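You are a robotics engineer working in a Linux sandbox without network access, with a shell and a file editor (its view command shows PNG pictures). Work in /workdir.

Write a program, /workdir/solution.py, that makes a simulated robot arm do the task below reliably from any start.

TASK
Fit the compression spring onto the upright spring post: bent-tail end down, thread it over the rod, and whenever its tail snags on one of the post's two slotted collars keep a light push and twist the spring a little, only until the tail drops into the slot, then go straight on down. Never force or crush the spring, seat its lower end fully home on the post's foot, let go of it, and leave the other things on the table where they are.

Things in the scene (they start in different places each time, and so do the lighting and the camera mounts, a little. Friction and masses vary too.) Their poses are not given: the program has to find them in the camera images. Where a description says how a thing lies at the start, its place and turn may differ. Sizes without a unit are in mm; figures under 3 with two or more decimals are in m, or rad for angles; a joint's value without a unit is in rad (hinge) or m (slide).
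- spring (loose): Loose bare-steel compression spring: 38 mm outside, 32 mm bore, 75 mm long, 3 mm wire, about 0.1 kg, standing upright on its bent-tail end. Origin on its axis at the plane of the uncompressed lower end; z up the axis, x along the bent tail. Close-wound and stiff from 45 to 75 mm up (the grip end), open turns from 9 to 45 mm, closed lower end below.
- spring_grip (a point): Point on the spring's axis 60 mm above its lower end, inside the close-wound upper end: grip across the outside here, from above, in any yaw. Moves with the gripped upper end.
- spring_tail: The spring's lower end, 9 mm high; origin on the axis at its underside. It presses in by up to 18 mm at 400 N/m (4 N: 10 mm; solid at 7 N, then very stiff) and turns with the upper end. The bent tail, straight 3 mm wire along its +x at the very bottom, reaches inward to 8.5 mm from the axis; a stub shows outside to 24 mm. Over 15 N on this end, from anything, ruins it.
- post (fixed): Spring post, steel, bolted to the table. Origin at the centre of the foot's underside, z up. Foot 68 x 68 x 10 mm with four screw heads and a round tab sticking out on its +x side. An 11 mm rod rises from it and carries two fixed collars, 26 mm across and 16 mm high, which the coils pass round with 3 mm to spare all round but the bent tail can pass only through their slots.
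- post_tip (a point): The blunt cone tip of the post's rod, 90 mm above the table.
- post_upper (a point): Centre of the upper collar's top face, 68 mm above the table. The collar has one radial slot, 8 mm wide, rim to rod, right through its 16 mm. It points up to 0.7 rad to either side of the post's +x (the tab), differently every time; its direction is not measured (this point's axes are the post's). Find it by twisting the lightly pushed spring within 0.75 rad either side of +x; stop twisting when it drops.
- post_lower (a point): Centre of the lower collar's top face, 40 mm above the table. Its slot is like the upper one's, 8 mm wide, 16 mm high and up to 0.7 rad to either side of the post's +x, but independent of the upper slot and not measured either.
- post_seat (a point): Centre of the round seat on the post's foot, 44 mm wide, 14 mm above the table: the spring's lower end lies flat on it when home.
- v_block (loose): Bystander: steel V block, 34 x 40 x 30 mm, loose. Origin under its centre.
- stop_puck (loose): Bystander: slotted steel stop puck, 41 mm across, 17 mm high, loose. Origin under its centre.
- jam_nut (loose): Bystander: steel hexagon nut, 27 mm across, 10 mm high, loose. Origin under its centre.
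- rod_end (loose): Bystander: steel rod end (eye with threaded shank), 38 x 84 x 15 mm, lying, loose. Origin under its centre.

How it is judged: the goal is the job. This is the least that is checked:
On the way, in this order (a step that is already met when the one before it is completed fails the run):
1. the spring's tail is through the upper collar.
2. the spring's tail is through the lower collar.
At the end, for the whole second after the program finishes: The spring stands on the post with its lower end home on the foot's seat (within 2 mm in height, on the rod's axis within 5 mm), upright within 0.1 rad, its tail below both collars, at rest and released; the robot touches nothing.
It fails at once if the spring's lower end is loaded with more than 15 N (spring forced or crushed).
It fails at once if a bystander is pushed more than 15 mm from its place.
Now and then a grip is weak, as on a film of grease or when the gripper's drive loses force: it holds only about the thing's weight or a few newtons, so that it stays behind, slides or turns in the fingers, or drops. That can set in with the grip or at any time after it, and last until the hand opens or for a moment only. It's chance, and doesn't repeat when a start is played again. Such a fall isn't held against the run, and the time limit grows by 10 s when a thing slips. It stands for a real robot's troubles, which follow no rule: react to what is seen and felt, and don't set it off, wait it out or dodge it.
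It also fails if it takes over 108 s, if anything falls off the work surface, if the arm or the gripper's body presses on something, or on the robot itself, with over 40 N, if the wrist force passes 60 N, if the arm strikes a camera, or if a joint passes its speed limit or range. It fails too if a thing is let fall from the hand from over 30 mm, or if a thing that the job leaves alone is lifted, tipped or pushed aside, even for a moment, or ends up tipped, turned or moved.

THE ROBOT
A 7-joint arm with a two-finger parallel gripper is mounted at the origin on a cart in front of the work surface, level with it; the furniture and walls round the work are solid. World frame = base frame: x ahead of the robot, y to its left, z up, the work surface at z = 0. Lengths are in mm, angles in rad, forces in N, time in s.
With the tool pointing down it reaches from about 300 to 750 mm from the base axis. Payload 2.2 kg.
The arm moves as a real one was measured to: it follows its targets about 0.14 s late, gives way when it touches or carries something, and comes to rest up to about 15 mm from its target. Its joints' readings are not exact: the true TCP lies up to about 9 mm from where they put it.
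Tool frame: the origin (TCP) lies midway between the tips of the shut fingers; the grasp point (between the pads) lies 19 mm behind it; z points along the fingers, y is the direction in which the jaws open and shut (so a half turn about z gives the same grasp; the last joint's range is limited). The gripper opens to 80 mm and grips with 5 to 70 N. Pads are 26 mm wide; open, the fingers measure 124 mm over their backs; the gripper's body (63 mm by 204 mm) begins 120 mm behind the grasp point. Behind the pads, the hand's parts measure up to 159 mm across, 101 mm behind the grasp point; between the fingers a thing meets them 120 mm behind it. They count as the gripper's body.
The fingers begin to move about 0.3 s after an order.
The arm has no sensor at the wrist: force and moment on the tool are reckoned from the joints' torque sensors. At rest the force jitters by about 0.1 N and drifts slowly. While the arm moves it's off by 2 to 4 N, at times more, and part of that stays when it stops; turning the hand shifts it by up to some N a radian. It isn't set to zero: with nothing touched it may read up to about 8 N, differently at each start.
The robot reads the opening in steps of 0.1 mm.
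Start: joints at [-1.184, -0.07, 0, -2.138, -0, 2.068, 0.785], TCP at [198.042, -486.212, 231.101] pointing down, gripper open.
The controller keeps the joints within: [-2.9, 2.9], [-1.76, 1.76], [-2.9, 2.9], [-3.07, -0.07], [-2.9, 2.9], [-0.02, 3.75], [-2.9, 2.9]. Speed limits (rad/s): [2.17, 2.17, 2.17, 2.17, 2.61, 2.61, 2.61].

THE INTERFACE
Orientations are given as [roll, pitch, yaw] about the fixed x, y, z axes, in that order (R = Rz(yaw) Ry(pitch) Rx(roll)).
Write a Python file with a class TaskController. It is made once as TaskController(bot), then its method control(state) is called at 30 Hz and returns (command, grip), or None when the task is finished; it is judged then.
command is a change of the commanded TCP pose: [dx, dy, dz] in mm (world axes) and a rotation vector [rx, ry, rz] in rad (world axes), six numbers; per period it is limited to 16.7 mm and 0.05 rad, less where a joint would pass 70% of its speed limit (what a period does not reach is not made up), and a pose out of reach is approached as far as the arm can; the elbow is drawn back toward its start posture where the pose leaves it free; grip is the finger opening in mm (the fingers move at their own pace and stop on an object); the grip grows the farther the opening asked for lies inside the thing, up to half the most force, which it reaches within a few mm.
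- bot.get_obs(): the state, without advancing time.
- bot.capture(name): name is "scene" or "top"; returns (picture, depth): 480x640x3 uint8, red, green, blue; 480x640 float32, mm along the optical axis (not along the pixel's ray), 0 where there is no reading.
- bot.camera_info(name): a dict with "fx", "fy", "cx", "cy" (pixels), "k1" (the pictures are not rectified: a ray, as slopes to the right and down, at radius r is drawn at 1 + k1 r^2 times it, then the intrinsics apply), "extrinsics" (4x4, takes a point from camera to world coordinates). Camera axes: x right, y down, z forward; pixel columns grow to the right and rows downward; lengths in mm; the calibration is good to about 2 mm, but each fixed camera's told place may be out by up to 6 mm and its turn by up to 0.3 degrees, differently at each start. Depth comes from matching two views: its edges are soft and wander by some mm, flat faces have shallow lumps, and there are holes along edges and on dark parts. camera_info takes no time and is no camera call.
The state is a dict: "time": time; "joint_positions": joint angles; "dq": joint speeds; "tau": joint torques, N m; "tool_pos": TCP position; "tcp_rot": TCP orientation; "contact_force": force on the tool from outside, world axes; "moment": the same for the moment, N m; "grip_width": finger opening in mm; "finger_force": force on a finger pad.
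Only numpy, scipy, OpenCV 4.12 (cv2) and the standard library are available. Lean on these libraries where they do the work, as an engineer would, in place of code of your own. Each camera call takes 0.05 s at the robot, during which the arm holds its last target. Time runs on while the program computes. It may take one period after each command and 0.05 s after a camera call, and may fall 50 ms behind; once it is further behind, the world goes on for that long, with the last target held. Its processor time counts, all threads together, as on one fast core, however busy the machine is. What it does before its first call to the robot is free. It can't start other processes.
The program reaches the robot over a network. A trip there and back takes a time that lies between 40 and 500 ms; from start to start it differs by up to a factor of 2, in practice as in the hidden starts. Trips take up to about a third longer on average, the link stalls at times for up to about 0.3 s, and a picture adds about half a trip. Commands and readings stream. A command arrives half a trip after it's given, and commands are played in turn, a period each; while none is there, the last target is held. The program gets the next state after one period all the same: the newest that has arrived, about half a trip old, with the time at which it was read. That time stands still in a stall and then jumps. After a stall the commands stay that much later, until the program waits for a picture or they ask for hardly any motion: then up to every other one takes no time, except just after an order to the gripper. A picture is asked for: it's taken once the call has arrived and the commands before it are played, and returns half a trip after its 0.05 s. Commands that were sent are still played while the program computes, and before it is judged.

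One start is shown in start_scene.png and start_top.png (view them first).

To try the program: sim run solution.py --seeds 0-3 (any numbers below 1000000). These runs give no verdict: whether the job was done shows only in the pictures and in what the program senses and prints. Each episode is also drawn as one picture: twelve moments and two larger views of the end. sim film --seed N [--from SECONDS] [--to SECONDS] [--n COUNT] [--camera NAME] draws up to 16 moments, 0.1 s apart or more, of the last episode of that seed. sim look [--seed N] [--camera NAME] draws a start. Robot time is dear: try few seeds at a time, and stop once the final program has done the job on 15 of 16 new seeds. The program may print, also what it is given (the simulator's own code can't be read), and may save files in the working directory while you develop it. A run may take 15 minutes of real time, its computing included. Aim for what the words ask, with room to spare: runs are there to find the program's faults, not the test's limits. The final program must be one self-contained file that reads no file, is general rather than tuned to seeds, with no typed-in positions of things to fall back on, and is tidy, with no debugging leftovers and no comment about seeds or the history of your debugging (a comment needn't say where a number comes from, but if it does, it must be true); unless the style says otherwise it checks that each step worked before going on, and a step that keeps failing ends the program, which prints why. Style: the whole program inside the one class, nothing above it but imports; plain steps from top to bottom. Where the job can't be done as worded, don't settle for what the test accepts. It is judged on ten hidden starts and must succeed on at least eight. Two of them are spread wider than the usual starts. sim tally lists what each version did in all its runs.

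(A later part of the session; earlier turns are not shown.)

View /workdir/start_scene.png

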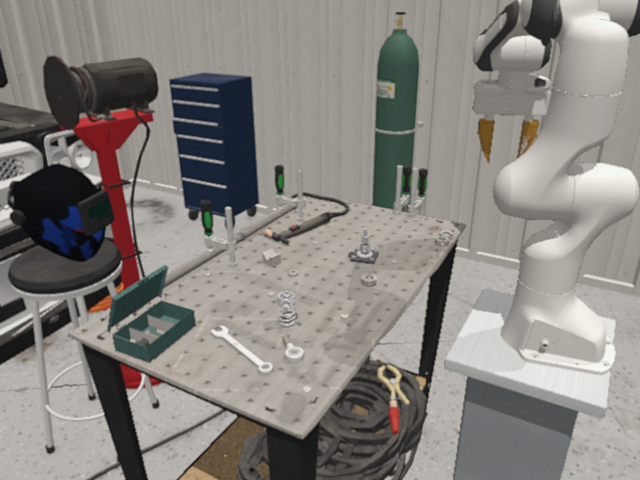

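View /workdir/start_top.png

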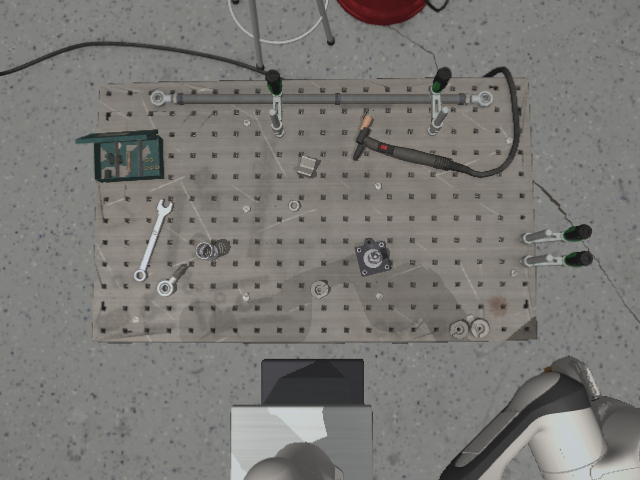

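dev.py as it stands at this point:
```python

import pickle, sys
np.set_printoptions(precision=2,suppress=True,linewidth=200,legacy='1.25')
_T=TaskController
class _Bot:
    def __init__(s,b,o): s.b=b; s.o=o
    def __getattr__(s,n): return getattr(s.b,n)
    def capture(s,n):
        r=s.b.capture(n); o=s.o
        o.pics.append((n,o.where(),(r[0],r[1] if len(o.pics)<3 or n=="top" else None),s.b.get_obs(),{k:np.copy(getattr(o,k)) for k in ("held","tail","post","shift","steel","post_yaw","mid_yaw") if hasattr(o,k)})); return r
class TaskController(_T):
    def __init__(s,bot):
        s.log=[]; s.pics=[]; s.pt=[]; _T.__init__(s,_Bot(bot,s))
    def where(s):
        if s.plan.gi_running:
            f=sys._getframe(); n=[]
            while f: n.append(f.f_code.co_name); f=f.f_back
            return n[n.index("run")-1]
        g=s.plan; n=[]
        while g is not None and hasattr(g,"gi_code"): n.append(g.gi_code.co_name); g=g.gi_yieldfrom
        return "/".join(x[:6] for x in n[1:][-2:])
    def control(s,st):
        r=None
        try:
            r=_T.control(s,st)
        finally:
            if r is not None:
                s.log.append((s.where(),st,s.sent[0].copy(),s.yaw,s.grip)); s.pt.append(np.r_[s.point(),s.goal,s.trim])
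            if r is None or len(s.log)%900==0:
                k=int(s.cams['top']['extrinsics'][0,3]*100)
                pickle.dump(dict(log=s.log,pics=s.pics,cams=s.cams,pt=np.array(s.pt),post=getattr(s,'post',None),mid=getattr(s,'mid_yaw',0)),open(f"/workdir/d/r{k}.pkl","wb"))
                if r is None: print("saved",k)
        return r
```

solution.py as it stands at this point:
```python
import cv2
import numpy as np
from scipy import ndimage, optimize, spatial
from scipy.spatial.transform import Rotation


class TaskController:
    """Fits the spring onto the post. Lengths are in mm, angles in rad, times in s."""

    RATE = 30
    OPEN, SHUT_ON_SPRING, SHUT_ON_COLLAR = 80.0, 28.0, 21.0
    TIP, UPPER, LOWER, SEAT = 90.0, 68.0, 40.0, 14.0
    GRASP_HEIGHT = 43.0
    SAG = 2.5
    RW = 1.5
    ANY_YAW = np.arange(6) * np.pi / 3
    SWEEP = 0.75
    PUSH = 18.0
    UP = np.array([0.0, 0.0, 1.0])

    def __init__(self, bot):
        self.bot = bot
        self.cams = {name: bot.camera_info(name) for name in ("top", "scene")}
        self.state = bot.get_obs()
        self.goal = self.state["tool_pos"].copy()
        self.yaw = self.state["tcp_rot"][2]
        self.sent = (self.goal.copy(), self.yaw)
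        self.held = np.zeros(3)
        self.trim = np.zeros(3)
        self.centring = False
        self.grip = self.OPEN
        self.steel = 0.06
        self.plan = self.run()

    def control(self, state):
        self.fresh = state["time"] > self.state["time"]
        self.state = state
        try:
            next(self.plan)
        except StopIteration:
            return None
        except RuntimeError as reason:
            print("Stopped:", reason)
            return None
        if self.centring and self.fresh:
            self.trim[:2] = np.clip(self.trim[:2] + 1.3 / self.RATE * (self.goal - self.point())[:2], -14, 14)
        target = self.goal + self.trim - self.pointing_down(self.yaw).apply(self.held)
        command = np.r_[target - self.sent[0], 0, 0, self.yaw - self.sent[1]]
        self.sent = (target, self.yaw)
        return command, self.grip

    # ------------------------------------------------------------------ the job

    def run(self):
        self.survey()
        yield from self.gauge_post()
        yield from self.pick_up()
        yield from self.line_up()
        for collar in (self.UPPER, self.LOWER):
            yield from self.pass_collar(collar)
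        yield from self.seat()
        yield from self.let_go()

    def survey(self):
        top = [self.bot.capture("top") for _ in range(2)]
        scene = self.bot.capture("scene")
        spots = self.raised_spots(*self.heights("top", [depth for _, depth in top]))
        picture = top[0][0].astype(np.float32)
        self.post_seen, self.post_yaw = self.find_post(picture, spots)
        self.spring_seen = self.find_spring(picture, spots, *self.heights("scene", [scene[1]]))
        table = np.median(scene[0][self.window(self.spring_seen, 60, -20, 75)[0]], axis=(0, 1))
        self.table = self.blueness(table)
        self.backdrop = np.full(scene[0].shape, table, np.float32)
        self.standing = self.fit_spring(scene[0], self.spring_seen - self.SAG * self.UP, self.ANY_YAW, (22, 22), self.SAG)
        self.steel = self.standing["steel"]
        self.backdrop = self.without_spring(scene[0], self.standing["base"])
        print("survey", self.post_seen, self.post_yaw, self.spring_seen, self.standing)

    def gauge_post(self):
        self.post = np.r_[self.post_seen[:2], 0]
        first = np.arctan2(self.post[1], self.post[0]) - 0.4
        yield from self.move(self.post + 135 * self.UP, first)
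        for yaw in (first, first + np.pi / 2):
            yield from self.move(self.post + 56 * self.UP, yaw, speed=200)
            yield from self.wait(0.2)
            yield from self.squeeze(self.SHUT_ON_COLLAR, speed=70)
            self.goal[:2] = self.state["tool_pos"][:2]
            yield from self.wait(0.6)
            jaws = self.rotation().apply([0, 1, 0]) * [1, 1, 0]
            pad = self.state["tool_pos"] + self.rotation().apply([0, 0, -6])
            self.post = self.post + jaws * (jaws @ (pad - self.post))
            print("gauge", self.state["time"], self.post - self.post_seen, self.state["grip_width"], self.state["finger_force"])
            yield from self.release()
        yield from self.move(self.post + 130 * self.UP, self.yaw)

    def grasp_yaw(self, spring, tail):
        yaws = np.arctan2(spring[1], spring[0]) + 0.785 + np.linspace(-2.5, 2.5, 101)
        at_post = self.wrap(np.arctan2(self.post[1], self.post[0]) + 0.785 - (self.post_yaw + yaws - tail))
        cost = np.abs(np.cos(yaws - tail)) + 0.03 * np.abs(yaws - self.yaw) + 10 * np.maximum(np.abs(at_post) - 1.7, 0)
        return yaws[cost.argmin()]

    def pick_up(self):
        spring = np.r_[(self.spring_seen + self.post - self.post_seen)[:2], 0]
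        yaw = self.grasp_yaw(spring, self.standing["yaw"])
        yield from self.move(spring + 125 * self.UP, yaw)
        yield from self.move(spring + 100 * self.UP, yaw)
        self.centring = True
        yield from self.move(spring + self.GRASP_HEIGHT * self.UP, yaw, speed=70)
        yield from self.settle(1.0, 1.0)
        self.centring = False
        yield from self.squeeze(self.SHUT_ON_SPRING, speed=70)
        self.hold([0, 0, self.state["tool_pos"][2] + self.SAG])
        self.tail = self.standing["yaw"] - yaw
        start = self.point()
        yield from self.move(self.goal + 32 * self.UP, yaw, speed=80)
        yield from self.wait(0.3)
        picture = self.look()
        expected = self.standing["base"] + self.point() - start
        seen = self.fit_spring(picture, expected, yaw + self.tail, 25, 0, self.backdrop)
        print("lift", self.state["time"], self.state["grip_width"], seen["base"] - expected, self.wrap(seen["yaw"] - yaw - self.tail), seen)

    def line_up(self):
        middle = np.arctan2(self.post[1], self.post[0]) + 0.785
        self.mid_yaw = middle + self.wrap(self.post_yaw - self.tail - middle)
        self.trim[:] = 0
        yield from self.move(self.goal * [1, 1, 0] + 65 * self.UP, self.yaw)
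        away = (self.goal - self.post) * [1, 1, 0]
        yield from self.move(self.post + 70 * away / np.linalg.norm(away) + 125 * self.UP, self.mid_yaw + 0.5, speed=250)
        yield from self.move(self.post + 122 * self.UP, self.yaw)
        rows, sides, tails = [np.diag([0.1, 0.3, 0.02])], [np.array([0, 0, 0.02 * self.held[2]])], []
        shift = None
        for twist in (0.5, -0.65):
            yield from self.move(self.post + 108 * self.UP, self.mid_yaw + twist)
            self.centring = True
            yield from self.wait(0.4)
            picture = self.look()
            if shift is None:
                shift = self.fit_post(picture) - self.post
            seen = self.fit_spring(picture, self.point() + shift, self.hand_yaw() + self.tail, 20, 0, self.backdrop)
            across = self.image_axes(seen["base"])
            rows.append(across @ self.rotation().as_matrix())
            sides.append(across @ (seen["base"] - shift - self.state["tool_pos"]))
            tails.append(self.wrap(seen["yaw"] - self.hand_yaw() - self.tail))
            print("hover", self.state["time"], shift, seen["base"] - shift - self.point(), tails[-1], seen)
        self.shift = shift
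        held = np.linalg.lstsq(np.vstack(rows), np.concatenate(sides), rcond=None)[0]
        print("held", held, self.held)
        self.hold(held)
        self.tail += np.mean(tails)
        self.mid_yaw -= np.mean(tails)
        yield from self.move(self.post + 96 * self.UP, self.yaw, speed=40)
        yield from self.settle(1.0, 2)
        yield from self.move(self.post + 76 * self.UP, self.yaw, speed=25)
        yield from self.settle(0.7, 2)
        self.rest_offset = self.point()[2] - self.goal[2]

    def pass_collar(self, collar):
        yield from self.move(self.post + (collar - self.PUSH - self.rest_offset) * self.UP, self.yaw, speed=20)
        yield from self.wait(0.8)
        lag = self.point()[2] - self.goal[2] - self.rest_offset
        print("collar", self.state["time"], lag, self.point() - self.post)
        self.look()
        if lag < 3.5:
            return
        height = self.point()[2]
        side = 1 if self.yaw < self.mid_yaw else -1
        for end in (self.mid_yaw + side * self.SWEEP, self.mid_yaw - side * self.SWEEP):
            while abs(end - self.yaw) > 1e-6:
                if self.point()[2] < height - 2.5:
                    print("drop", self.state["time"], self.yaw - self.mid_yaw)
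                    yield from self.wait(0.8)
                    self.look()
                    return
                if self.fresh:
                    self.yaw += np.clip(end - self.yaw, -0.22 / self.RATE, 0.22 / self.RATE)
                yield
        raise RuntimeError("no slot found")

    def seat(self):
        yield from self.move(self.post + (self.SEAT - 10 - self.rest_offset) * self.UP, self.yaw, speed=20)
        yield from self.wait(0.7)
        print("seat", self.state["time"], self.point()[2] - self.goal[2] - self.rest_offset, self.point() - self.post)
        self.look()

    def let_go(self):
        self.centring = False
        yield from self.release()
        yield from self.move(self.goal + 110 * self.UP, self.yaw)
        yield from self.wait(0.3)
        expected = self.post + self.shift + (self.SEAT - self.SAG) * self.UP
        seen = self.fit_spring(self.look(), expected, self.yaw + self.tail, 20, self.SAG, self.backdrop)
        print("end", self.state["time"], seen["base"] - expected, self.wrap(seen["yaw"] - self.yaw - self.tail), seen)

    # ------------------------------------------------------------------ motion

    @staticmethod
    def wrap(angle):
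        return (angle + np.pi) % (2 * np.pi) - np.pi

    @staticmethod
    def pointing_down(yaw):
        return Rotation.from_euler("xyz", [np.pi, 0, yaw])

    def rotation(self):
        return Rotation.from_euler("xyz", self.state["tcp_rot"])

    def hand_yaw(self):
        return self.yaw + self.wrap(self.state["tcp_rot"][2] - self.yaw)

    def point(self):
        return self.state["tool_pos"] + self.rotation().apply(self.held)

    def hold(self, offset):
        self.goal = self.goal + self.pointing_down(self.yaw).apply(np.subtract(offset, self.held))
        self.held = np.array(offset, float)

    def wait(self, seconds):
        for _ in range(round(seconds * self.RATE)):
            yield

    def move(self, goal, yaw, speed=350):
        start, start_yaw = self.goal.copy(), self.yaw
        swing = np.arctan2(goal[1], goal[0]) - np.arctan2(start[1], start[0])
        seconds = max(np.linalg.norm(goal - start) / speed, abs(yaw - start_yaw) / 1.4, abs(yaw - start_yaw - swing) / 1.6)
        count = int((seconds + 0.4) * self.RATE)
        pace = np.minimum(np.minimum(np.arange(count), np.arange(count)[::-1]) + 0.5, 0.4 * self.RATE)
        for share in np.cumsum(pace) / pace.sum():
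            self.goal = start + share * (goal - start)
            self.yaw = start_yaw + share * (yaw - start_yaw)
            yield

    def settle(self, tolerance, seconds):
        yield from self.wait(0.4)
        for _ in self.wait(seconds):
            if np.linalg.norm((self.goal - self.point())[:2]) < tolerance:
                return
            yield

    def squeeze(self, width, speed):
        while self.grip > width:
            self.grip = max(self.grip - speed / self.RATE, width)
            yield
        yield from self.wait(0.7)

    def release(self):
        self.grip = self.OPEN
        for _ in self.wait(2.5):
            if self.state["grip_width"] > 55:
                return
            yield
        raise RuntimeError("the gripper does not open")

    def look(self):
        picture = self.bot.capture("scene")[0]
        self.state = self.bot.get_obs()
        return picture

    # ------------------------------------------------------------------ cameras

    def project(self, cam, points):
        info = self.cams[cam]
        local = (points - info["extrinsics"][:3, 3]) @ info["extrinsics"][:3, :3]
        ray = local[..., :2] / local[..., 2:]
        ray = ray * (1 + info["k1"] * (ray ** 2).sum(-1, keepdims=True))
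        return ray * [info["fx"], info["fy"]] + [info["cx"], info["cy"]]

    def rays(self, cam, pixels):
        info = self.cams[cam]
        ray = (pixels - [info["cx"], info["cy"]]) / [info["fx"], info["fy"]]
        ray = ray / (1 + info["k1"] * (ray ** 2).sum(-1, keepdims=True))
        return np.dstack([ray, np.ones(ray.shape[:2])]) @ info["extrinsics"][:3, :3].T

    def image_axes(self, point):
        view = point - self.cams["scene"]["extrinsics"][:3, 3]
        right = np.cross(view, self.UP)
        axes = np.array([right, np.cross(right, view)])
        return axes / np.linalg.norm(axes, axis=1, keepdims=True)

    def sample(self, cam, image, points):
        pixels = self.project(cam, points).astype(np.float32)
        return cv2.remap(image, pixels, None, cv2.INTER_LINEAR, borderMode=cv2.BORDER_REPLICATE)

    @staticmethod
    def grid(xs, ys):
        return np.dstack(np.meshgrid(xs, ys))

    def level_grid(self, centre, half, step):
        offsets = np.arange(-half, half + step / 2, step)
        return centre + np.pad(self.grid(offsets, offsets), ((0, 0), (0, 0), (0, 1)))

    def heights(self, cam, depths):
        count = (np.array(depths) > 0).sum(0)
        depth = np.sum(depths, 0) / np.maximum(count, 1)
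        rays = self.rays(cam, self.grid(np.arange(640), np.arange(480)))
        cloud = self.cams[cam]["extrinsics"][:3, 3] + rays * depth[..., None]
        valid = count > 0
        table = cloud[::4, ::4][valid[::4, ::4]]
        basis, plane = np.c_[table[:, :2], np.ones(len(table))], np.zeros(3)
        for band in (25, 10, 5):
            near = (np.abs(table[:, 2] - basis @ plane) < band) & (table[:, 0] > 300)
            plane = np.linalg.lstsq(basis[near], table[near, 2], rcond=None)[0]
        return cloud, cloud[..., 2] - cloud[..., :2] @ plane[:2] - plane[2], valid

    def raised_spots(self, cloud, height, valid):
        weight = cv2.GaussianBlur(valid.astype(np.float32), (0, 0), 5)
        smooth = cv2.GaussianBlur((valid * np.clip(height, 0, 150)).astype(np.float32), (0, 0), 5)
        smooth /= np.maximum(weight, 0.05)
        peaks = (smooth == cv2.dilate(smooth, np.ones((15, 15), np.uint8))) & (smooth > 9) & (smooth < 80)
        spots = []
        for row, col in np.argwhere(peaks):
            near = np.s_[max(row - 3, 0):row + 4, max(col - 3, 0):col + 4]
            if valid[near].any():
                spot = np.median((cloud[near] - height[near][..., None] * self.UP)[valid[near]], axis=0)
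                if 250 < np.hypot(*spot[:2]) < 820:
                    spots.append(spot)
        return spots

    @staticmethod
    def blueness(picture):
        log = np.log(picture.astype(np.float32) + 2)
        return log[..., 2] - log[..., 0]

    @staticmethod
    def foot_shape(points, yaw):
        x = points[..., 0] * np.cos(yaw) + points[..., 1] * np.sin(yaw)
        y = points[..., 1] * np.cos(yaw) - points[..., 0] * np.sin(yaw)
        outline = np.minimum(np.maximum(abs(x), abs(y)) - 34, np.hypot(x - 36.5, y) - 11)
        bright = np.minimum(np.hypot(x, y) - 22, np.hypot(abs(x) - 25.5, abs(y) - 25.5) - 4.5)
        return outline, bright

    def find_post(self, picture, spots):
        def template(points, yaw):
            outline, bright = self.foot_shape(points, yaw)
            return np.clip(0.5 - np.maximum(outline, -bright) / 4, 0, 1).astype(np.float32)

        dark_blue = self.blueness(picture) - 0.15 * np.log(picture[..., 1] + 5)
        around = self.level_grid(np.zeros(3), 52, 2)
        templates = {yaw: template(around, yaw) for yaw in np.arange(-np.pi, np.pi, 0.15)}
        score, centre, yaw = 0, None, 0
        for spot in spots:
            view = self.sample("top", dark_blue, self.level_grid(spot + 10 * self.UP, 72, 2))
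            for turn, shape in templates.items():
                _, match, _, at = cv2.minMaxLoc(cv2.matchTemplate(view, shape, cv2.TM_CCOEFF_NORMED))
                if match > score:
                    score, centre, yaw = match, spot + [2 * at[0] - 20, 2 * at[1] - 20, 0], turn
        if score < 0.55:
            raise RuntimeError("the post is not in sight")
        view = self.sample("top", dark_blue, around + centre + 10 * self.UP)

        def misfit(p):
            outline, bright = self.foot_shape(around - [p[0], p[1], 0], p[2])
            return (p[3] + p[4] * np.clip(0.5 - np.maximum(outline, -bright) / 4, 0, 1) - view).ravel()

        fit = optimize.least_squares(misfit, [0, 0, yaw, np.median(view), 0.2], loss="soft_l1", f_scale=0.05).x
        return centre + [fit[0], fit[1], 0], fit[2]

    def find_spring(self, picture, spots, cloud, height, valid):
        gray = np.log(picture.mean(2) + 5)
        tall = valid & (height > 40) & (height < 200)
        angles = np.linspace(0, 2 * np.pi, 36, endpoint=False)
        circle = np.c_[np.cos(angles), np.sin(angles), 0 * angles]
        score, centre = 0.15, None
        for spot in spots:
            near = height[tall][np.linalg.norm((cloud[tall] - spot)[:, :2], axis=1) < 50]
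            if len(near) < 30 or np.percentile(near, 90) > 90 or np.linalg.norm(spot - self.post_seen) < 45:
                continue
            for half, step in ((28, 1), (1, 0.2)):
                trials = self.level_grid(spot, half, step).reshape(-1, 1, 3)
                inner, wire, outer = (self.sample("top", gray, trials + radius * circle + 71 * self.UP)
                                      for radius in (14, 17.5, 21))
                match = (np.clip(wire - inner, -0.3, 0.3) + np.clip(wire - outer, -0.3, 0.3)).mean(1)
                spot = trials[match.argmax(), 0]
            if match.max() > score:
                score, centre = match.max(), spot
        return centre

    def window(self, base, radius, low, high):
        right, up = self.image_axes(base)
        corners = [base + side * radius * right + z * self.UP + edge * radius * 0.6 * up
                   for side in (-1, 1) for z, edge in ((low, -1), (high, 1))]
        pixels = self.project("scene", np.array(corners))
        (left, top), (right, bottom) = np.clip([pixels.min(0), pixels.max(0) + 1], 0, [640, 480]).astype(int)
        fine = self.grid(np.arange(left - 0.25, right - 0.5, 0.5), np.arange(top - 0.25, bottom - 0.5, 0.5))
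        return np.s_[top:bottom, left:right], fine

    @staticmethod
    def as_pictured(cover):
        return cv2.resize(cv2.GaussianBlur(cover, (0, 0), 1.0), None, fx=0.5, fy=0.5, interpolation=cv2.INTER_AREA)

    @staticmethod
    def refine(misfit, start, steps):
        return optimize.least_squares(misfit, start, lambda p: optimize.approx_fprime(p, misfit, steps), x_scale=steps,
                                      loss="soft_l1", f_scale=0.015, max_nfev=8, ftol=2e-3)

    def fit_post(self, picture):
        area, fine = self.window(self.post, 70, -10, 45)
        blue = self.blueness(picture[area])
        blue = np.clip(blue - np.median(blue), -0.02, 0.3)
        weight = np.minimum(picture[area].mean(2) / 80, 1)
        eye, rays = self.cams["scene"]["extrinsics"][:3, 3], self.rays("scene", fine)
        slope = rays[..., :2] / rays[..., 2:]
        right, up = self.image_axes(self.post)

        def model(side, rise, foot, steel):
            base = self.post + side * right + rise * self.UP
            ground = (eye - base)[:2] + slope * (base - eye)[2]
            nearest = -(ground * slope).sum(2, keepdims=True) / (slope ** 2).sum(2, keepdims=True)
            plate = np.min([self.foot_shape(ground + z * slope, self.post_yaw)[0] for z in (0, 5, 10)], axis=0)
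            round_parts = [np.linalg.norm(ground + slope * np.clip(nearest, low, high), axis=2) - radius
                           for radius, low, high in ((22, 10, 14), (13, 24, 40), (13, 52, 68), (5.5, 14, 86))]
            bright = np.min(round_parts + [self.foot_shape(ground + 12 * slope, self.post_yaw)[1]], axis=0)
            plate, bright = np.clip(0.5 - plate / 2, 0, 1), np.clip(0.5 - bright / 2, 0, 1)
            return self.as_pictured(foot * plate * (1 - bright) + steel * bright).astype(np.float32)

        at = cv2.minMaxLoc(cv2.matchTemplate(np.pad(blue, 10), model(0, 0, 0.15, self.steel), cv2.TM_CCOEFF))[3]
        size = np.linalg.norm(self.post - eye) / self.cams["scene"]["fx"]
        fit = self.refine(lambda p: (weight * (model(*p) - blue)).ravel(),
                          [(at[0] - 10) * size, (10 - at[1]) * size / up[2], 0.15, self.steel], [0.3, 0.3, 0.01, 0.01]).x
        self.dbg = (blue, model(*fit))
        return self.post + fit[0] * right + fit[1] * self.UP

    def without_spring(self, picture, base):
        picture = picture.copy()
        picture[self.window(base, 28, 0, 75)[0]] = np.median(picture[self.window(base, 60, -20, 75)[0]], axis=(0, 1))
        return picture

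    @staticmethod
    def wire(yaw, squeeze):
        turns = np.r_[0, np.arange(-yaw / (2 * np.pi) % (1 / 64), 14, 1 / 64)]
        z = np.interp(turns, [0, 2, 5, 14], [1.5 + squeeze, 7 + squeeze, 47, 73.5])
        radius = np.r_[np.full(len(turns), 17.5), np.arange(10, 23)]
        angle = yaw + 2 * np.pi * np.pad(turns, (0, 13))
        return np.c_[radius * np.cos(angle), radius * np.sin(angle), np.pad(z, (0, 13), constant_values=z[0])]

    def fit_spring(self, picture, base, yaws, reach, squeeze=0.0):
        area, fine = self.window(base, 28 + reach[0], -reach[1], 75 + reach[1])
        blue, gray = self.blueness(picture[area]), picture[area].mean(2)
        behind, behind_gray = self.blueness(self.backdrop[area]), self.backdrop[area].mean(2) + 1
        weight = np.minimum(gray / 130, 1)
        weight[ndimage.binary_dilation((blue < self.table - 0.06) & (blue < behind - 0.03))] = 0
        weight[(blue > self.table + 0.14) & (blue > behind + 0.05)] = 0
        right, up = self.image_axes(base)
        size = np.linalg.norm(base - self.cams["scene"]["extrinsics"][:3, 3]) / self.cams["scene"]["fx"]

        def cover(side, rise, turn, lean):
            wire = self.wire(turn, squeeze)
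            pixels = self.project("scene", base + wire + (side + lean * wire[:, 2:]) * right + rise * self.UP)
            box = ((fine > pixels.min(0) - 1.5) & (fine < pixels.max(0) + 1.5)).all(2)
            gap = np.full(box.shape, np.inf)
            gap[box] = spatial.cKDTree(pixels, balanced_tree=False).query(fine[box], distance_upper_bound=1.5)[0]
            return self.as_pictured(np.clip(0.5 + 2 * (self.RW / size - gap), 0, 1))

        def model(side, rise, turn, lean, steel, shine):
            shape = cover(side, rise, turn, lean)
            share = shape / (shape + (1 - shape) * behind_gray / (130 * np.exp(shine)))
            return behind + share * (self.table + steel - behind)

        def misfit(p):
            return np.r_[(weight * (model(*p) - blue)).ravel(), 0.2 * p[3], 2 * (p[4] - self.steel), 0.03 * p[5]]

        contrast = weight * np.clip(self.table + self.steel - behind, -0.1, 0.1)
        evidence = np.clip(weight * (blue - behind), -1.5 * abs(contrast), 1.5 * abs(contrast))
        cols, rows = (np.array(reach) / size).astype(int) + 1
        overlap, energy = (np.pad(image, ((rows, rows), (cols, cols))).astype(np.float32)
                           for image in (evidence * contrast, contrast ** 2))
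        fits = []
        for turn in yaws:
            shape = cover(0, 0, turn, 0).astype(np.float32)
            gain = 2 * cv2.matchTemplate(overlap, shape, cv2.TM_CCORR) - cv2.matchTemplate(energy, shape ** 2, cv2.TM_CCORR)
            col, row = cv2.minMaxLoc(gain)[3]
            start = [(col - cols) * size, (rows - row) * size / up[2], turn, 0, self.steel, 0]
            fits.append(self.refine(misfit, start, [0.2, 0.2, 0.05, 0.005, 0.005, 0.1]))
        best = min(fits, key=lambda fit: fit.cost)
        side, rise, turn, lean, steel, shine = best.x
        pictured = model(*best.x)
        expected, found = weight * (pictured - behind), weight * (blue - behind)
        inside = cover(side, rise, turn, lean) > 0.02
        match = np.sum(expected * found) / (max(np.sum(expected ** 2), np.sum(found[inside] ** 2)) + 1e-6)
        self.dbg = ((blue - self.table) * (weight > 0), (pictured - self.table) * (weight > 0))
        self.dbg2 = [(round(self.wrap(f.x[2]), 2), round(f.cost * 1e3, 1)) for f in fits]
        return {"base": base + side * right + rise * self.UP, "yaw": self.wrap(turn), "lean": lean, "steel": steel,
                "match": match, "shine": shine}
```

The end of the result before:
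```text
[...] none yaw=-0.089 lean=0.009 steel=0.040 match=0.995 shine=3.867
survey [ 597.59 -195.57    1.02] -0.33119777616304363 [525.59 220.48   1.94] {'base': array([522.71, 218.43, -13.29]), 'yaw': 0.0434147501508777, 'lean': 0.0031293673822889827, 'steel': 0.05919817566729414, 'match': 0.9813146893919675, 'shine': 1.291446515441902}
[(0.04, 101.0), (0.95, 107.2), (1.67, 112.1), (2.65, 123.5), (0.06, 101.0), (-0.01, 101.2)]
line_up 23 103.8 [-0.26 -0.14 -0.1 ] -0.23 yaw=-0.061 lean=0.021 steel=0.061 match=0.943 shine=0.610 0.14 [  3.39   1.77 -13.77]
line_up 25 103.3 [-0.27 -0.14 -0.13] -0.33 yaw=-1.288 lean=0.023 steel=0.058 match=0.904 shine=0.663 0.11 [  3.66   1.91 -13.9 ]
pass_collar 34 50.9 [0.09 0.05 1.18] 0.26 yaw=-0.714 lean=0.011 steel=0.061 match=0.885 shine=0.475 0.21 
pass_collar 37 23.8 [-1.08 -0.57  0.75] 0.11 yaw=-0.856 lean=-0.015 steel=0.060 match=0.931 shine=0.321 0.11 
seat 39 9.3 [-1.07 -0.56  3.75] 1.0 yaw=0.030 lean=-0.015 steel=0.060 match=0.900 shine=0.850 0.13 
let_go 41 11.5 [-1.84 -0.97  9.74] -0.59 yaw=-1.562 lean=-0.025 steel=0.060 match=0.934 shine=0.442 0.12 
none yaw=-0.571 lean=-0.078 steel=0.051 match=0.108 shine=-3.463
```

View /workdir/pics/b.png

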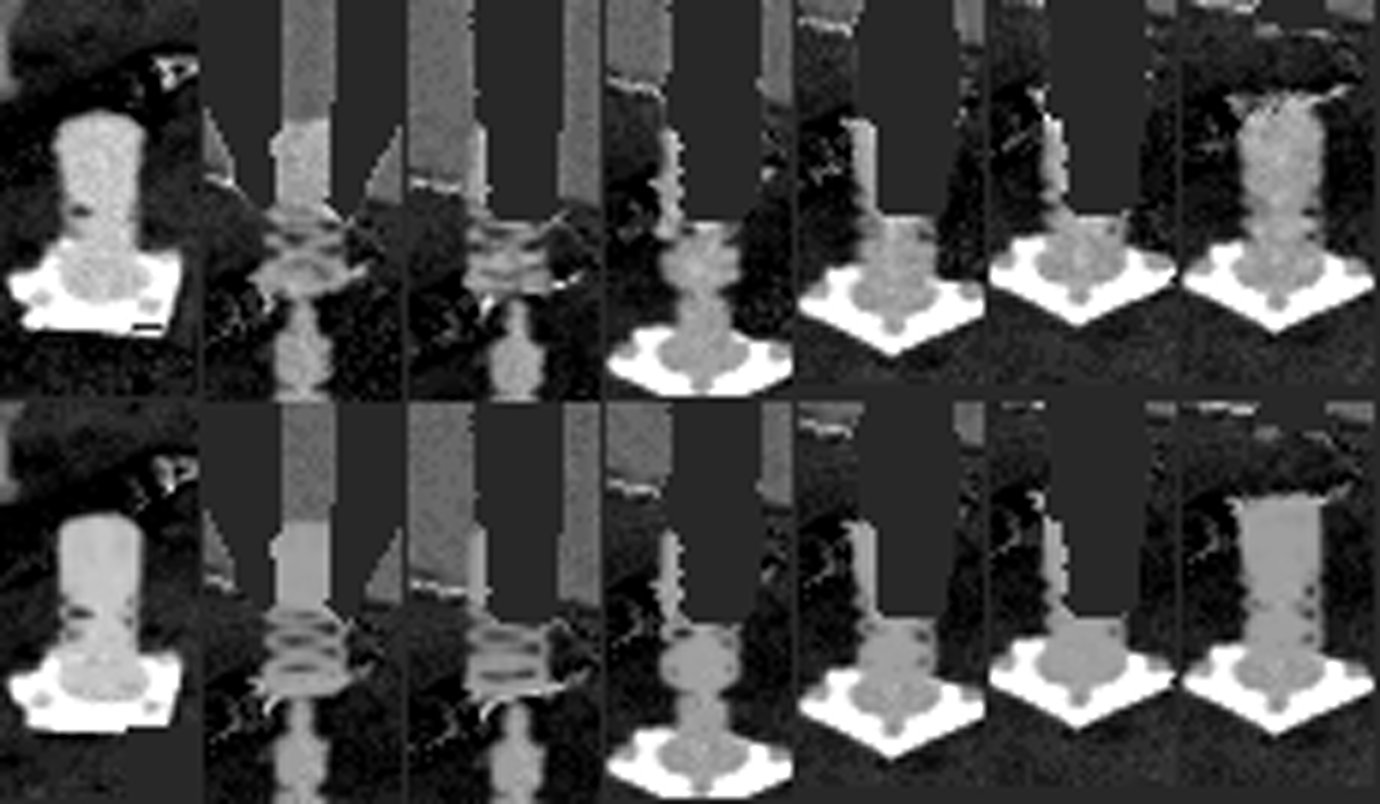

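```bash
cd /workdir; python3 - <<'E'
s=open('solution.py').read()
b=s.index("    # ------------------------------------------------------------------ cameras")
head='''import cv2
import numpy as np
from scipy import ndimage, optimize, spatial
from scipy.spatial.transform import Rotation


class TaskController:
    """Fits the spring onto the post. Lengths are in mm, angles in rad, times in s.

    The steps are generators that yield once per control period. They steer one point, the TCP
    or, while the spring is held, the centre of its uncompressed lower end. The arm is about as
    soft as the spring, so a push is made by aiming below a collar, and felt as the arm's lag.
    """

    RATE = 30
    UP = np.array([0.0, 0.0, 1.0])
    ANY_YAW = np.arange(6) * np.pi / 3
    OPEN, SHUT_ON_SPRING, SHUT_ON_COLLAR = 80.0, 28.0, 18.0
    TABLE, SEAT, LOWER, UPPER = 0.0, 14.0, 40.0, 68.0    # levels on which the spring can stand
    SAG = 2.5             # the standing spring's compression under its own weight
    GRASP_HEIGHT = 42.0   # TCP above the level on which the spring stands
    PUSH = 21.0           # aim this far below a collar's top: a free tail clears it, a snagged one bears 4 to 5 N
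    LEASH = 16.0          # the aim never runs further below the arm than this, which caps the push near 9 N
    SWEEP = 0.75          # the slots are sought this far to either side of the tab
    TWIST_SPEED = 0.24    # slow enough to stop within the slot's width
    ATTEMPTS = 4
    RW = 1.5

    class Setback(Exception):
        """A step went wrong in a way that letting go and gripping afresh can mend."""

    class Failure(Exception):
        """The job cannot go on."""

    def __init__(self, bot):
        self.bot = bot
        self.cams = {name: bot.camera_info(name) for name in ("top", "scene")}
        self.state = bot.get_obs()
        self.fresh = True                           # false while the link stalls
        self.goal = self.state["tool_pos"].copy()   # where the steered point shall be
        self.yaw = self.state["tcp_rot"][2]
        self.sent = (self.goal.copy(), self.yaw)
        self.held = np.zeros(3)                     # the steered point in the tool frame
        self.trim = np.zeros(3)                     # makes up for the arm's friction while centring
        self.centring = self.carrying = False
        self.grip = self.OPEN
        self.steel = 0.06                           # how much bluer steel looks than the table
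        self.shift = None                           # the scene camera's error at the post
        self.plan = self.run()

    def control(self, state):
        self.fresh = state["time"] > self.state["time"]
        self.state = state
        try:
            if self.carrying and state["grip_width"] < self.SHUT_ON_SPRING + 3:
                self.carrying = False
                self.plan.throw(self.Setback("the spring has left the fingers"))
            else:
                next(self.plan)
        except StopIteration:
            return None
        except (self.Failure, self.Setback) as reason:
            print("Stopped:", reason)
            return None
        if self.centring and self.fresh:
            self.trim[:2] = np.clip(self.trim[:2] + 1.5 / self.RATE * (self.goal - self.point())[:2], -12, 12)
        target = self.goal + self.trim - self.pointing_down(self.yaw).apply(self.held)
        command = np.r_[target - self.sent[0], 0, 0, self.yaw - self.sent[1]]
        self.sent = (target, self.yaw)
        return command, self.grip

    # ------------------------------------------------------------------ the job

    def run(self):
        spring = self.survey()
        yield from self.gauge_post()
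        for attempt in range(self.ATTEMPTS):
            try:
                yield from self.pick_up(spring)
                if spring["level"] == self.TABLE:
                    yield from self.test_lift(spring)
                if spring["level"] != self.LOWER:
                    yield from self.carry_to_post()
                    yield from self.line_up()
                    yield from self.thread_on()
                    yield from self.pass_collar(self.UPPER)
                yield from self.pass_collar(self.LOWER)
                yield from self.seat()
            except self.Setback as reason:
                print(f"Setback at {self.state['time']:.0f} s:", reason)
                yield from self.set_down()
            yield from self.let_go()
            spring = self.spring_on_post()
            if spring is None:
                yield from self.stand_back()
                spring = self.spring_on_table(*self.overview())
            if spring["level"] == self.SEAT:
                print("The spring is home.")
                return
        raise self.Failure(f"the spring is not home after {self.ATTEMPTS} attempts")

    def survey(self):
        """Finds the post and the spring while the arm is out of the way."""
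        top, spots, scene = self.overview()
        self.post_seen, self.post_yaw = self.find_post(top, spots)
        return self.spring_on_table(top, spots, scene)

    def gauge_post(self):
        """Pinches the upper collar two ways. The arm gives way, which shows the post's place by the arm's own readings."""
        self.post = self.post_seen * [1, 1, 0]
        first = self.bearing(self.post) - 0.4
        yield from self.move(self.post + 135 * self.UP, first)
        felt = 0
        for yaw in (first, first + np.pi / 2) * 2:
            yield from self.move(self.post + 56 * self.UP, yaw, speed=200)
            yield from self.wait(0.2)
            yield from self.squeeze(self.SHUT_ON_COLLAR)
            self.goal[:2] = self.state["tool_pos"][:2]
            yield from self.wait(0.5)
            if 19.5 < self.state["grip_width"] < 28:
                jaws = self.rotation().apply([0, 1, 0]) * [1, 1, 0]
                pads = self.state["tool_pos"] + self.rotation().apply([0, 0, -6])
                self.post = self.post + jaws * (jaws @ (pads - self.post))
                felt += 1
            else:
                felt = 0
            print("gauge", self.state["time"], self.post - self.post_seen, self.state["grip_width"], self.state["finger_force"])  # DEV
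            yield from self.release()
            if felt == 2:
                yield from self.move(self.post + 135 * self.UP, self.yaw)
                return
        raise self.Failure("the fingers do not find the post's collar")

    def pick_up(self, spring):
        """Grips the close-wound end, with the jaws along the tail as far as the wrist's range allows."""
        on_table = spring["level"] == self.TABLE
        place = (spring["seen"] - self.post_seen) * [1, 1, 0] + self.post if on_table else self.post
        place = place + spring["level"] * self.UP
        yaws = self.wrist_middle(place) + np.linspace(-2.5, 2.5, 101)
        at_post = self.wrap(self.wrist_middle(self.post) - (self.post_yaw + yaws - spring["yaw"]))
        cost = abs(np.cos(yaws - spring["yaw"])) + 0.03 * abs(yaws - self.yaw) + 10 * np.maximum(abs(at_post) - 1.6, 0)
        yaw = yaws[cost.argmin()]
        yield from self.move(place + self.outward(place, 8) + 125 * self.UP, yaw)
        yield from self.move(place + 100 * self.UP, yaw)
        self.centring = True
        yield from self.move(place + self.GRASP_HEIGHT * self.UP, yaw, speed=70)
        yield from self.settle(1.2, 1.0)
        self.centring = False
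        yield from self.squeeze(self.SHUT_ON_SPRING)
        if not 32 < self.state["grip_width"] < 41:
            raise self.Setback("the fingers have not closed on the spring")
        self.hold([0, 0, self.state["tool_pos"][2] - spring["level"] + self.SAG])
        self.tail = spring["yaw"] - self.hand_yaw()
        self.support = place
        self.carrying = True
        print("grasp", self.state["time"], self.point() - place, self.state["grip_width"], self.state["finger_force"])  # DEV

    def test_lift(self, spring):
        """Lifts a little, sees that the spring came along, and takes a second look at its tail."""
        start = self.point()
        yield from self.move(self.goal + 30 * self.UP, self.yaw, speed=80)
        yield from self.wait(0.3)
        picture = self.look()
        expected = spring["base"] + self.point() - start
        seen = self.fit_spring(picture, expected, [self.hand_yaw() + self.tail], (12, 28))
        slip = (expected - seen["base"])[2]
        print("lift", self.state["time"], seen["base"] - expected, self.wrap(seen["yaw"] - self.hand_yaw() - self.tail), seen)  # DEV
        if seen["match"] < 0.6:
            raise self.Setback("the lifted spring cannot be seen")
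        if abs(slip) > 4 or abs(seen["lean"]) > 0.1:
            self.hold(self.held + slip * self.UP)
            raise self.Setback("the spring slipped as it was lifted")
        self.tail += self.wrap(seen["yaw"] - self.hand_yaw() - self.tail) / 2

    def carry_to_post(self):
        """Clears the bystanders, then climbs over the rod's tip."""
        self.trim[:] = 0
        away = (self.goal - self.post) * [1, 1, 0]
        if np.linalg.norm(away) > 30:
            yield from self.move(self.goal * [1, 1, 0] + 70 * self.UP, self.yaw)
            beside = self.post + 70 * away / np.linalg.norm(away)
            yield from self.move(beside + 130 * self.UP, self.tab_yaw() + 0.5, speed=250)
        else:
            yield from self.move(self.post + 130 * self.UP, self.yaw, speed=80)
        yield from self.move(self.post + self.outward(self.post, 8) + 126 * self.UP, self.yaw)

    def line_up(self):
        """Measures where the spring hangs in the hand, against the post in the same picture, from two sides."""
        rows, values = [np.diag([0.1, 0.3, 0.02])], [0.02 * self.held]
        for twist in (0.5, -0.6):
            yield from self.move(self.post + self.outward(self.post, 6) + 112 * self.UP, self.tab_yaw() + twist)
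            yield from self.wait(0.4)
            picture = self.look()
            if self.shift is None:
                self.shift = self.fit_post(picture) - self.post
            self.backdrop[self.vacated] = picture[self.vacated]
            seen = self.fit_spring(picture, self.point() + self.shift, [self.hand_yaw() + self.tail], (18, 22))
            print("hover", self.state["time"], self.shift, seen["base"] - self.shift - self.point(), self.wrap(seen["yaw"] - self.hand_yaw() - self.tail), seen)  # DEV
            if seen["match"] < 0.6 or abs(seen["lean"]) > 0.1:
                raise self.Setback("the spring does not hang straight in the fingers")
            across = self.image_axes(seen["base"])
            rows.append(across @ self.rotation().as_matrix())
            values.append(across @ (seen["base"] - self.shift - self.state["tool_pos"]))
        self.hold(np.linalg.lstsq(np.vstack(rows), np.concatenate(values), rcond=None)[0])
        print("held", self.held)  # DEV

    def thread_on(self):
        """Brings the lower end over the rod, to just above the upper collar."""
        yield from self.move(self.post + 100 * self.UP, self.yaw, speed=40)
        yield from self.wait(0.2)
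        self.centring = True
        yield from self.settle(1.8, 2.5)
        self.support = self.post + self.UPPER * self.UP
        yield from self.lower(self.UPPER + 10)
        yield from self.settle(1.2, 1.5)
        if self.lag() > 4:
            raise self.Setback("the spring caught on the rod's tip")

    def pass_collar(self, collar):
        """Pushes lightly, twists if the tail snags, and sees that the lower end has gone down."""
        self.support = self.post + collar * self.UP
        self.centring = True
        yield from self.lower(collar - self.PUSH)
        print("collar", self.state["time"], self.lag(), self.point() - self.post)  # DEV
        if self.lag() > 3.5:
            yield from self.twist_until_drop()
            print("drop", self.state["time"], self.yaw - self.tab_yaw())  # DEV
            yield from self.wait(0.5)
        picture = self.look()
        expected = self.point() + self.shift
        seen = self.fit_spring(picture, expected + 8 * self.UP, [self.hand_yaw() + self.tail], (6, 20))
        slip = (seen["base"] - expected)[2]
        print("past", self.state["time"], self.lag(), self.point() - self.post, seen["base"] - expected, seen)  # DEV
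        if seen["match"] > 0.6 and slip > 7:
            self.hold(self.held - slip * self.UP)
        if self.point()[2] > collar - 7:
            raise self.Setback("the spring slid in the fingers and its tail is still on the collar")

    def twist_until_drop(self):
        """Keeps the push and turns slowly one way, then the other, until the arm sinks."""
        start = self.point()[2]
        recent = [start] * 6

        def dropped():
            recent.append(self.point()[2])
            return recent[-1] < recent[-7] - 1.2 or recent[-1] < start - 5

        for _ in self.wait(2):
            if dropped():
                return
            if self.off_centre() < 1.5:
                break
            yield
        twist = self.yaw - self.tab_yaw()
        side = np.copysign(1, twist if abs(twist) < 0.5 else -twist)
        for end in self.tab_yaw() + np.array([side, -side]) * self.SWEEP:
            pause = 0
            while pause < 0.4 * self.RATE:
                if dropped():
                    return
                if self.fresh:
                    self.yaw += np.clip(end - self.yaw, -self.TWIST_SPEED / self.RATE, self.TWIST_SPEED / self.RATE)
                    pause += abs(end - self.yaw) < 1e-6
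                yield
        raise self.Setback("the tail found no slot")

    def seat(self):
        """Presses the lower end lightly onto the seat."""
        self.support = self.post + self.SEAT * self.UP
        yield from self.lower(self.SEAT - 9)
        print("seat", self.state["time"], self.lag(), self.point() - self.post)  # DEV
        if self.point()[2] > self.SEAT + 2:
            raise self.Setback("the spring stopped short of the seat")

    def set_down(self):
        """Stands the spring, unloaded, on what is below it, or back where it came from."""
        if not self.carrying:
            return
        if np.linalg.norm((self.goal - self.support)[:2]) > 20:
            yield from self.move(self.support * [1, 1, 0] + self.goal * self.UP, self.yaw)
            yield from self.move(self.support + 20 * self.UP, self.yaw, speed=150)
        for _ in self.wait(4):
            error = self.support[2] - self.SAG - self.point()[2]
            if abs(error) < 1.5:
                break
            self.goal[2] += np.clip(1.5 * error, -25, 25) / self.RATE
            yield

    def let_go(self):
        """Opens the hand and draws it up clear of the spring."""
        self.centring = self.carrying = False
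        self.hold(np.zeros(3))
        yield from self.release()
        clear = min(self.goal[2] + 110, 215)
        yield from self.move(self.goal * [1, 1, 0] + clear * self.UP, self.yaw, speed=200)
        self.trim[:] = 0
        yield from self.wait(0.3)

    def spring_on_post(self):
        """The spring if it stands on the post, with the level that it rests on; else None."""
        if self.shift is None:
            return None
        base = self.post + self.shift + (self.LOWER - self.SAG) * self.UP
        seen = self.fit_spring(self.look(), base, self.yaw + self.tail + self.ANY_YAW, (10, 34), self.SAG)
        height = self.LOWER + (seen["base"] - base)[2]
        print("end", self.state["time"], height, seen["base"] - base, self.wrap(seen["yaw"] - self.yaw - self.tail), seen)  # DEV
        if seen["match"] < 0.6:
            return None
        level = min((self.SEAT, self.LOWER, self.UPPER), key=lambda z: abs(z - height))
        return {"level": level, "yaw": self.yaw + self.tail}

    def stand_back(self):
        """Draws the arm out of both cameras' view of the work."""
        yield from self.move(self.goal * [1, 1, 0] + 215 * self.UP, self.yaw)
        yield from self.move(np.array([250.0, -190.0, 215.0]), 0.0)
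        yield from self.wait(0.3)

    def spring_on_table(self, top, spots, scene):
        """The standing spring's place from above, and its tail's direction from the side."""
        seen = self.find_spring(top, spots, *self.heights("scene", [scene[1]]))
        if seen is None:
            raise self.Failure("no standing spring is in sight")
        table = np.median(scene[0][self.window(seen, 60, -20, 75)[0]], axis=(0, 1))
        self.table = self.blueness(table)
        self.backdrop = np.full(scene[0].shape, table, np.float32)
        fit = self.fit_spring(scene[0], seen - self.SAG * self.UP, self.ANY_YAW, (22, 22), self.SAG)
        print("survey", self.post_seen, self.post_yaw, seen, fit, self.dbg2)  # DEV
        if fit["match"] < 0.6:
            raise self.Failure("the two cameras do not agree on the spring")
        self.steel = fit["steel"]
        self.vacated = self.window(fit["base"], 28, 0, 75)[0]
        self.backdrop = scene[0].copy()
        self.backdrop[self.vacated] = table
        return {"level": self.TABLE, "seen": seen, "base": fit["base"], "yaw": fit["yaw"]}

    # ------------------------------------------------------------------ motion

    @staticmethod
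    def wrap(angle):
        return (angle + np.pi) % (2 * np.pi) - np.pi

    @staticmethod
    def bearing(place):
        return np.arctan2(place[1], place[0])

    @staticmethod
    def outward(place, distance):
        """Coming in from further out keeps the elbow's friction on one side during a descent."""
        return distance * place * [1, 1, 0] / np.hypot(*place[:2])

    @staticmethod
    def pointing_down(yaw):
        return Rotation.from_euler("xyz", [np.pi, 0, yaw])

    def wrist_middle(self, place):
        """The hand's yaw over a place with the last joint in the middle of its range."""
        return self.bearing(place) + np.pi / 4

    def tab_yaw(self):
        """The hand's yaw at which the tail points along the post's tab."""
        middle = self.wrist_middle(self.post)
        return middle + self.wrap(self.post_yaw - self.tail - middle)

    def rotation(self):
        return Rotation.from_euler("xyz", self.state["tcp_rot"])

    def hand_yaw(self):
        return self.yaw + self.wrap(self.state["tcp_rot"][2] - self.yaw)

    def point(self):
        return self.state["tool_pos"] + self.rotation().apply(self.held)

    def off_centre(self):
        return np.linalg.norm((self.goal - self.point())[:2])

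    def lag(self):
        """How far the arm is held back from its aim: about 2 mm for each newton of push."""
        return self.point()[2] - self.goal[2] + self.DROOP

    DROOP = 2.0

    def hold(self, offset):
        """Steers another point of the tool frame from now on, without moving the arm."""
        self.goal = self.goal + self.pointing_down(self.yaw).apply(np.subtract(offset, self.held))
        self.held = np.array(offset, float)

    def wait(self, seconds):
        for _ in range(round(seconds * self.RATE)):
            yield

    def move(self, goal, yaw, speed=350):
        """A straight line with a soft start and stop."""
        start, start_yaw = self.goal.copy(), self.yaw
        turn = yaw - start_yaw
        swing = self.bearing(goal) - self.bearing(start)
        seconds = max(np.linalg.norm(goal - start) / speed, abs(turn) / 1.35, abs(turn - swing) / 1.5)
        count = int((seconds + 0.4) * self.RATE)
        pace = np.minimum(np.minimum(np.arange(count), np.arange(count)[::-1]) + 0.5, 0.4 * self.RATE)
        for share in np.cumsum(pace) / pace.sum():
            self.goal = start + share * (goal - start)
            self.yaw = start_yaw + share * turn
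            yield

    def lower(self, height):
        """Aims slowly down the post's axis to a height, on a leash, and waits for the arm to come to rest."""
        self.goal[:2] = self.post[:2]
        for _ in self.wait((self.goal[2] - height) / 20 + 1):
            self.goal[2] = max(self.goal[2] - 20 / self.RATE, height + self.DROOP, min(self.goal[2], self.point()[2] - self.LEASH))
            if self.goal[2] == height + self.DROOP:
                break
            yield
        heights = []
        for _ in self.wait(2):
            if self.fresh:
                heights.append(self.point()[2])
            if len(heights) > 0.6 * self.RATE and abs(heights[-1] - heights[-5]) < 0.3:
                break
            yield

    def settle(self, tolerance, seconds):
        yield from self.wait(0.2)
        for _ in self.wait(seconds):
            if self.off_centre() < tolerance:
                break
            yield

    def squeeze(self, width):
        """Closes the fingers gently and waits for them to stop."""
        while self.grip > width:
            self.grip = max(self.grip - 70 / self.RATE, width)
            yield
        widths = []
        for _ in self.wait(2):
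            if self.fresh:
                widths.append(self.state["grip_width"])
            if len(widths) > 0.6 * self.RATE and abs(widths[-1] - widths[-5]) < 0.3:
                break
            yield

    def release(self):
        self.grip = self.OPEN
        for _ in self.wait(3):
            if self.state["grip_width"] > 55:
                return
            yield
        raise self.Failure("the gripper does not open")

    def look(self):
        picture = self.bot.capture("scene")[0]
        self.state = self.bot.get_obs()
        return picture

    def overview(self):
        top = [self.bot.capture("top") for _ in range(2)]
        scene = self.bot.capture("scene")
        spots = self.raised_spots(*self.heights("top", [depth for _, depth in top]))
        return top[0][0].astype(np.float32), spots, scene

'''
s=head+s[b:]
a=s.index("    def without_spring");b=s.index("    @staticmethod\n    def wire")
s=s[:a]+s[b:]
s=s.replace("0.03 * p[5]]","0.08 * p[5]]")
open('solution.py','w').write(s)
d=open('dev.py').read()
d=d.replace('mid=getattr(s,\'mid_yaw\',0)','mid=s.tab_yaw() if hasattr(s,"tail") else 0').replace('"post_yaw","mid_yaw") if hasattr(o,k)','"post_yaw") if getattr(o,k,None) is not None')
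d=d.replace('''            r=_T.control(s,st)
''','''            r=_T.control(s,st)
            if r is not None: r=s.fault(r)
''').replace('''    def where(s):''','''    def fault(s,r): return r
    def where(s):''').replace("s.log=[];","s.log=[]; s.fs={};")
d=d.replace('''np.set_printoptions''','''_print=print
def print(*a):
    f=lambda x: "{"+" ".join(f"{k}={v:.2f}" for k,v in x.items() if k!="base")+"}" if isinstance(x,dict) else f"{x:.2f}" if isinstance(x,float) else x
    _print(*map(f,a))
np.set_printoptions''')
open('dev.py','w').write(d)
E
cat solution.py dev.py > r.py; sim run r.py --seeds 3-6
```

```text
seed 3: ran (39.26 s, 1.47 s of it while the program computed)
  peaks (forces smoothed over 0.04 s; joint_speed as a share of its limit): {'wrist_N': 4.54, 'joint_speed': 0.53}
  printed:
    survey [ 517.45 -193.13   -2.97] 0.07 [551.09  49.25  -3.76] {yaw=2.73 lean=-0.01 steel=0.05 match=0.95 shine=0.04} [(2.19, 60.7), (2.56, 59.1), (2.73, 58.5), (2.72, 58.5), (3.0, 60.1), (-2.46, 65.8)]
    gauge 6.17 [0.12 0.13 2.97] 22.93 35.00
    gauge 10.74 [ 0.53 -0.26  2.97] 22.52 35.00
    grasp 16.57 [-0.08 -2.51 -2.5 ] 35.45 25.73
    lift 17.91 [-1.47 -0.89 -0.7 ] 0.08 {yaw=2.81 lean=0.01 steel=0.05 match=0.92 shine=-0.36}
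    hover 22.14 [4.78 2.16 0.42] [0.68 0.31 2.4 ] 0.24 {yaw=0.80 lean=0.01 steel=0.06 match=0.91 shine=-0.77}
    hover 24.18 [4.78 2.16 0.42] [-0.82 -0.37  2.02] 0.16 {yaw=-0.35 lean=-0.01 steel=0.05 match=0.92 shine=-0.69}
    held [ 1.58  0.02 42.17]
    collar 29.38 1.01 [ 0.03  0.09 48.01]
    past 29.64 1.00 [ 0.06  0.14 48.  ] [-0.38 -0.18 -0.19] {yaw=-0.06 lean=0.00 steel=0.05 match=0.87 shine=-0.65}
    collar 31.70 8.12 [ 0.68  0.03 27.12]
    drop 33.27 -0.22
    past 34.02 1.70 [-1.63  1.8  20.7 ] [-0.15 -0.07  2.17] {yaw=-0.46 lean=0.01 steel=0.05 match=0.87 shine=-0.19}
    seat 35.29 3.16 [-1.31  1.73  8.16]
    end 37.49 13.43 [ -1.12  -0.51 -26.57] -0.07 {yaw=-0.23 lean=-0.01 steel=0.05 match=0.89 shine=-0.80}
    The spring is home.
    saved 42668
seed 4: ran (44.61 s, 1.37 s of it while the program computed)
  peaks (forces smoothed over 0.04 s; joint_speed as a share of its limit): {'wrist_N': 9.77, 'joint_speed': 0.51}
  printed:
    survey [ 533.74 -274.92   -4.24] -0.34 [487.89  77.12  -4.11] {yaw=0.93 lean=0.00 steel=0.07 match=0.97 shine=0.19} [(0.93, 64.2), (0.93, 64.2), (1.68, 69.8), (2.24, 78.8), (2.86, 88.5), (1.01, 64.4)]
    gauge 6.17 [-0.47 -0.39  4.24] 22.62 35.01
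    gauge 11.13 [ 6.4  -8.69  4.24] 21.51 35.00
    grasp 18.87 [ 2.62 -1.81 -2.5 ] 35.75 35.00
    lift 20.43 [-2.3  -1.26  0.34] -0.04 {yaw=0.90 lean=0.00 steel=0.07 match=0.97 shine=-0.09}
    hover 24.20 [3.47 1.49 0.79] [ 0.62  0.27 -1.43] 0.17 {yaw=0.33 lean=0.01 steel=0.07 match=0.90 shine=-0.13}
    hover 26.32 [3.47 1.49 0.79] [ 2.4   1.04 -0.91] -0.01 {yaw=-0.92 lean=-0.01 steel=0.07 match=0.87 shine=-0.12}
    held [ 2.65  0.07 45.51]
    collar 33.05 0.28 [-0.11 -0.14 47.28]
    past 33.34 0.29 [-0.03 -0.03 47.29] [ 0.31  0.13 -1.24] {yaw=-0.50 lean=0.01 steel=0.07 match=0.83 shine=-0.27}
    collar 35.41 9.09 [ 1.19  0.28 28.09]
    drop 38.34 0.06
    past 39.32 0.99 [-1.58  1.59 19.99] [0.12 0.05 1.83] {yaw=-0.27 lean=0.03 steel=0.07 match=0.86 shine=-0.46}
    seat 40.63 3.29 [-1.89  0.21  8.29]
    end 42.89 12.37 [ -1.11  -0.48 -27.63] 0.02 {yaw=-0.26 lean=-0.00 steel=0.07 match=0.90 shine=-0.34}
    The spring is home.
    saved 42735
seed 5: ran (38.83 s, 1.27 s of it while the program computed)
  peaks (forces smoothed over 0.04 s; joint_speed as a share of its limit): {'wrist_N': 5.44, 'joint_speed': 0.53}
  printed:
    survey [544.96 -90.84  -4.27] -0.17 [453.33  82.36  -4.4 ] {yaw=1.84 lean=0.01 steel=0.06 match=0.93 shine=0.01} [(1.93, 358.5), (1.93, 358.4), (1.84, 358.1), (2.25, 362.7), (2.5, 366.3), (-0.49, 390.4)]
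    gauge 6.17 [-1.69 -2.67  4.27] 22.93 35.00
    gauge 10.82 [ 2.97 -5.7   4.27] 22.12 35.00
    grasp 18.73 [-1.86 -0.59 -2.5 ] 35.75 35.00
    lift 20.13 [-0.19 -0.1   1.05] -0.06 {yaw=1.78 lean=-0.00 steel=0.06 match=0.89 shine=-0.29}
    hover 23.81 [6.15 3.13 1.27] [0.7  0.36 1.89] 0.18 {yaw=0.51 lean=-0.01 steel=0.06 match=0.88 shine=-0.13}
    hover 25.76 [6.15 3.13 1.27] [-3.14 -1.62  0.57] -0.03 {yaw=-0.78 lean=-0.05 steel=0.06 match=0.83 shine=-0.15}
    held [-4.21  1.21 45.31]
    collar 31.06 0.95 [ 0.02  0.05 47.95]
    past 31.30 0.94 [ 0.04  0.09 47.94] [-0.96 -0.49 -0.1 ] {yaw=-0.24 lean=-0.03 steel=0.06 match=0.82 shine=-0.02}
    collar 33.36 1.02 [-0.73 -0.49 20.02]
    past 33.59 1.02 [-0.7  -0.32 20.02] [-2.04 -1.05 -2.52] {yaw=-1.11 lean=-0.05 steel=0.06 match=0.74 shine=0.02}
    seat 34.91 4.47 [-0.59 -0.13  9.47]
    end 37.05 12.98 [ -2.29  -1.18 -27.02] 0.03 {yaw=-0.74 lean=-0.02 steel=0.06 match=0.87 shine=-0.03}
    The spring is home.
    saved 40176
seed 6: ran (41.23 s, 1.6 s of it while the program computed)
  peaks (forces smoothed over 0.04 s; joint_speed as a share of its limit): {'wrist_N': 4.01, 'joint_speed': 0.6}
  printed:
    survey [ 608.81 -126.36   -3.72] -0.09 [547.16 134.2   -4.41] {yaw=-0.70 lean=-0.00 steel=0.05 match=0.98 shine=0.54} [(-0.63, 83.0), (-0.31, 84.9), (1.46, 100.0), (-0.69, 82.9), (-0.7, 82.9), (-0.7, 82.9)]
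    gauge 6.45 [-1.68 -2.41  3.72] 22.93 35.00
    gauge 10.98 [ 0.39 -3.85  3.72] 22.22 35.00
    grasp 17.82 [-1.23 -2.49 -2.5 ] 35.75 35.00
    lift 19.25 [ 0.01  0.01 -0.54] -0.13 {yaw=-0.84 lean=0.02 steel=0.05 match=0.97 shine=0.43}
    hover 22.82 [7.78 4.18 1.81] [-0.5  -0.27 -2.69] 0.06 {yaw=0.47 lean=-0.02 steel=0.05 match=0.97 shine=0.26}
    hover 24.81 [7.78 4.18 1.81] [ 3.98  2.17 -1.46] -0.01 {yaw=-0.69 lean=0.01 steel=0.05 match=0.96 shine=0.33}
    held [ 5.34 -0.55 43.65]
    collar 29.93 0.30 [-0.74 -0.67 47.3 ]
    past 30.16 0.29 [-0.64 -0.27 47.29] [0.23 0.13 0.34] {yaw=-0.64 lean=0.01 steel=0.05 match=0.94 shine=0.25}
    collar 32.21 9.15 [ 0.54  0.13 28.15]
    drop 35.31 0.14
    past 36.04 0.59 [-2.29  1.54 19.59] [0.05 0.03 1.86] {yaw=1.04 lean=0.02 steel=0.05 match=0.88 shine=-0.01}
    seat 37.37 4.00 [-2.09  1.4   9.  ]
    end 39.50 14.30 [ -0.28  -0.15 -25.7 ] 1.10 {yaw=1.15 lean=0.00 steel=0.05 match=0.93 shine=-0.14}
    The spring is home.
    saved 40955
seed 3 drawn, picture: /workdir/pics/film_11_3.png
seed 4 drawn, picture: /workdir/pics/film_11_4.png
seed 5 drawn, picture: /workdir/pics/film_11_5.png
seed 6 drawn, picture: /workdir/pics/film_11_6.png
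4 run
```

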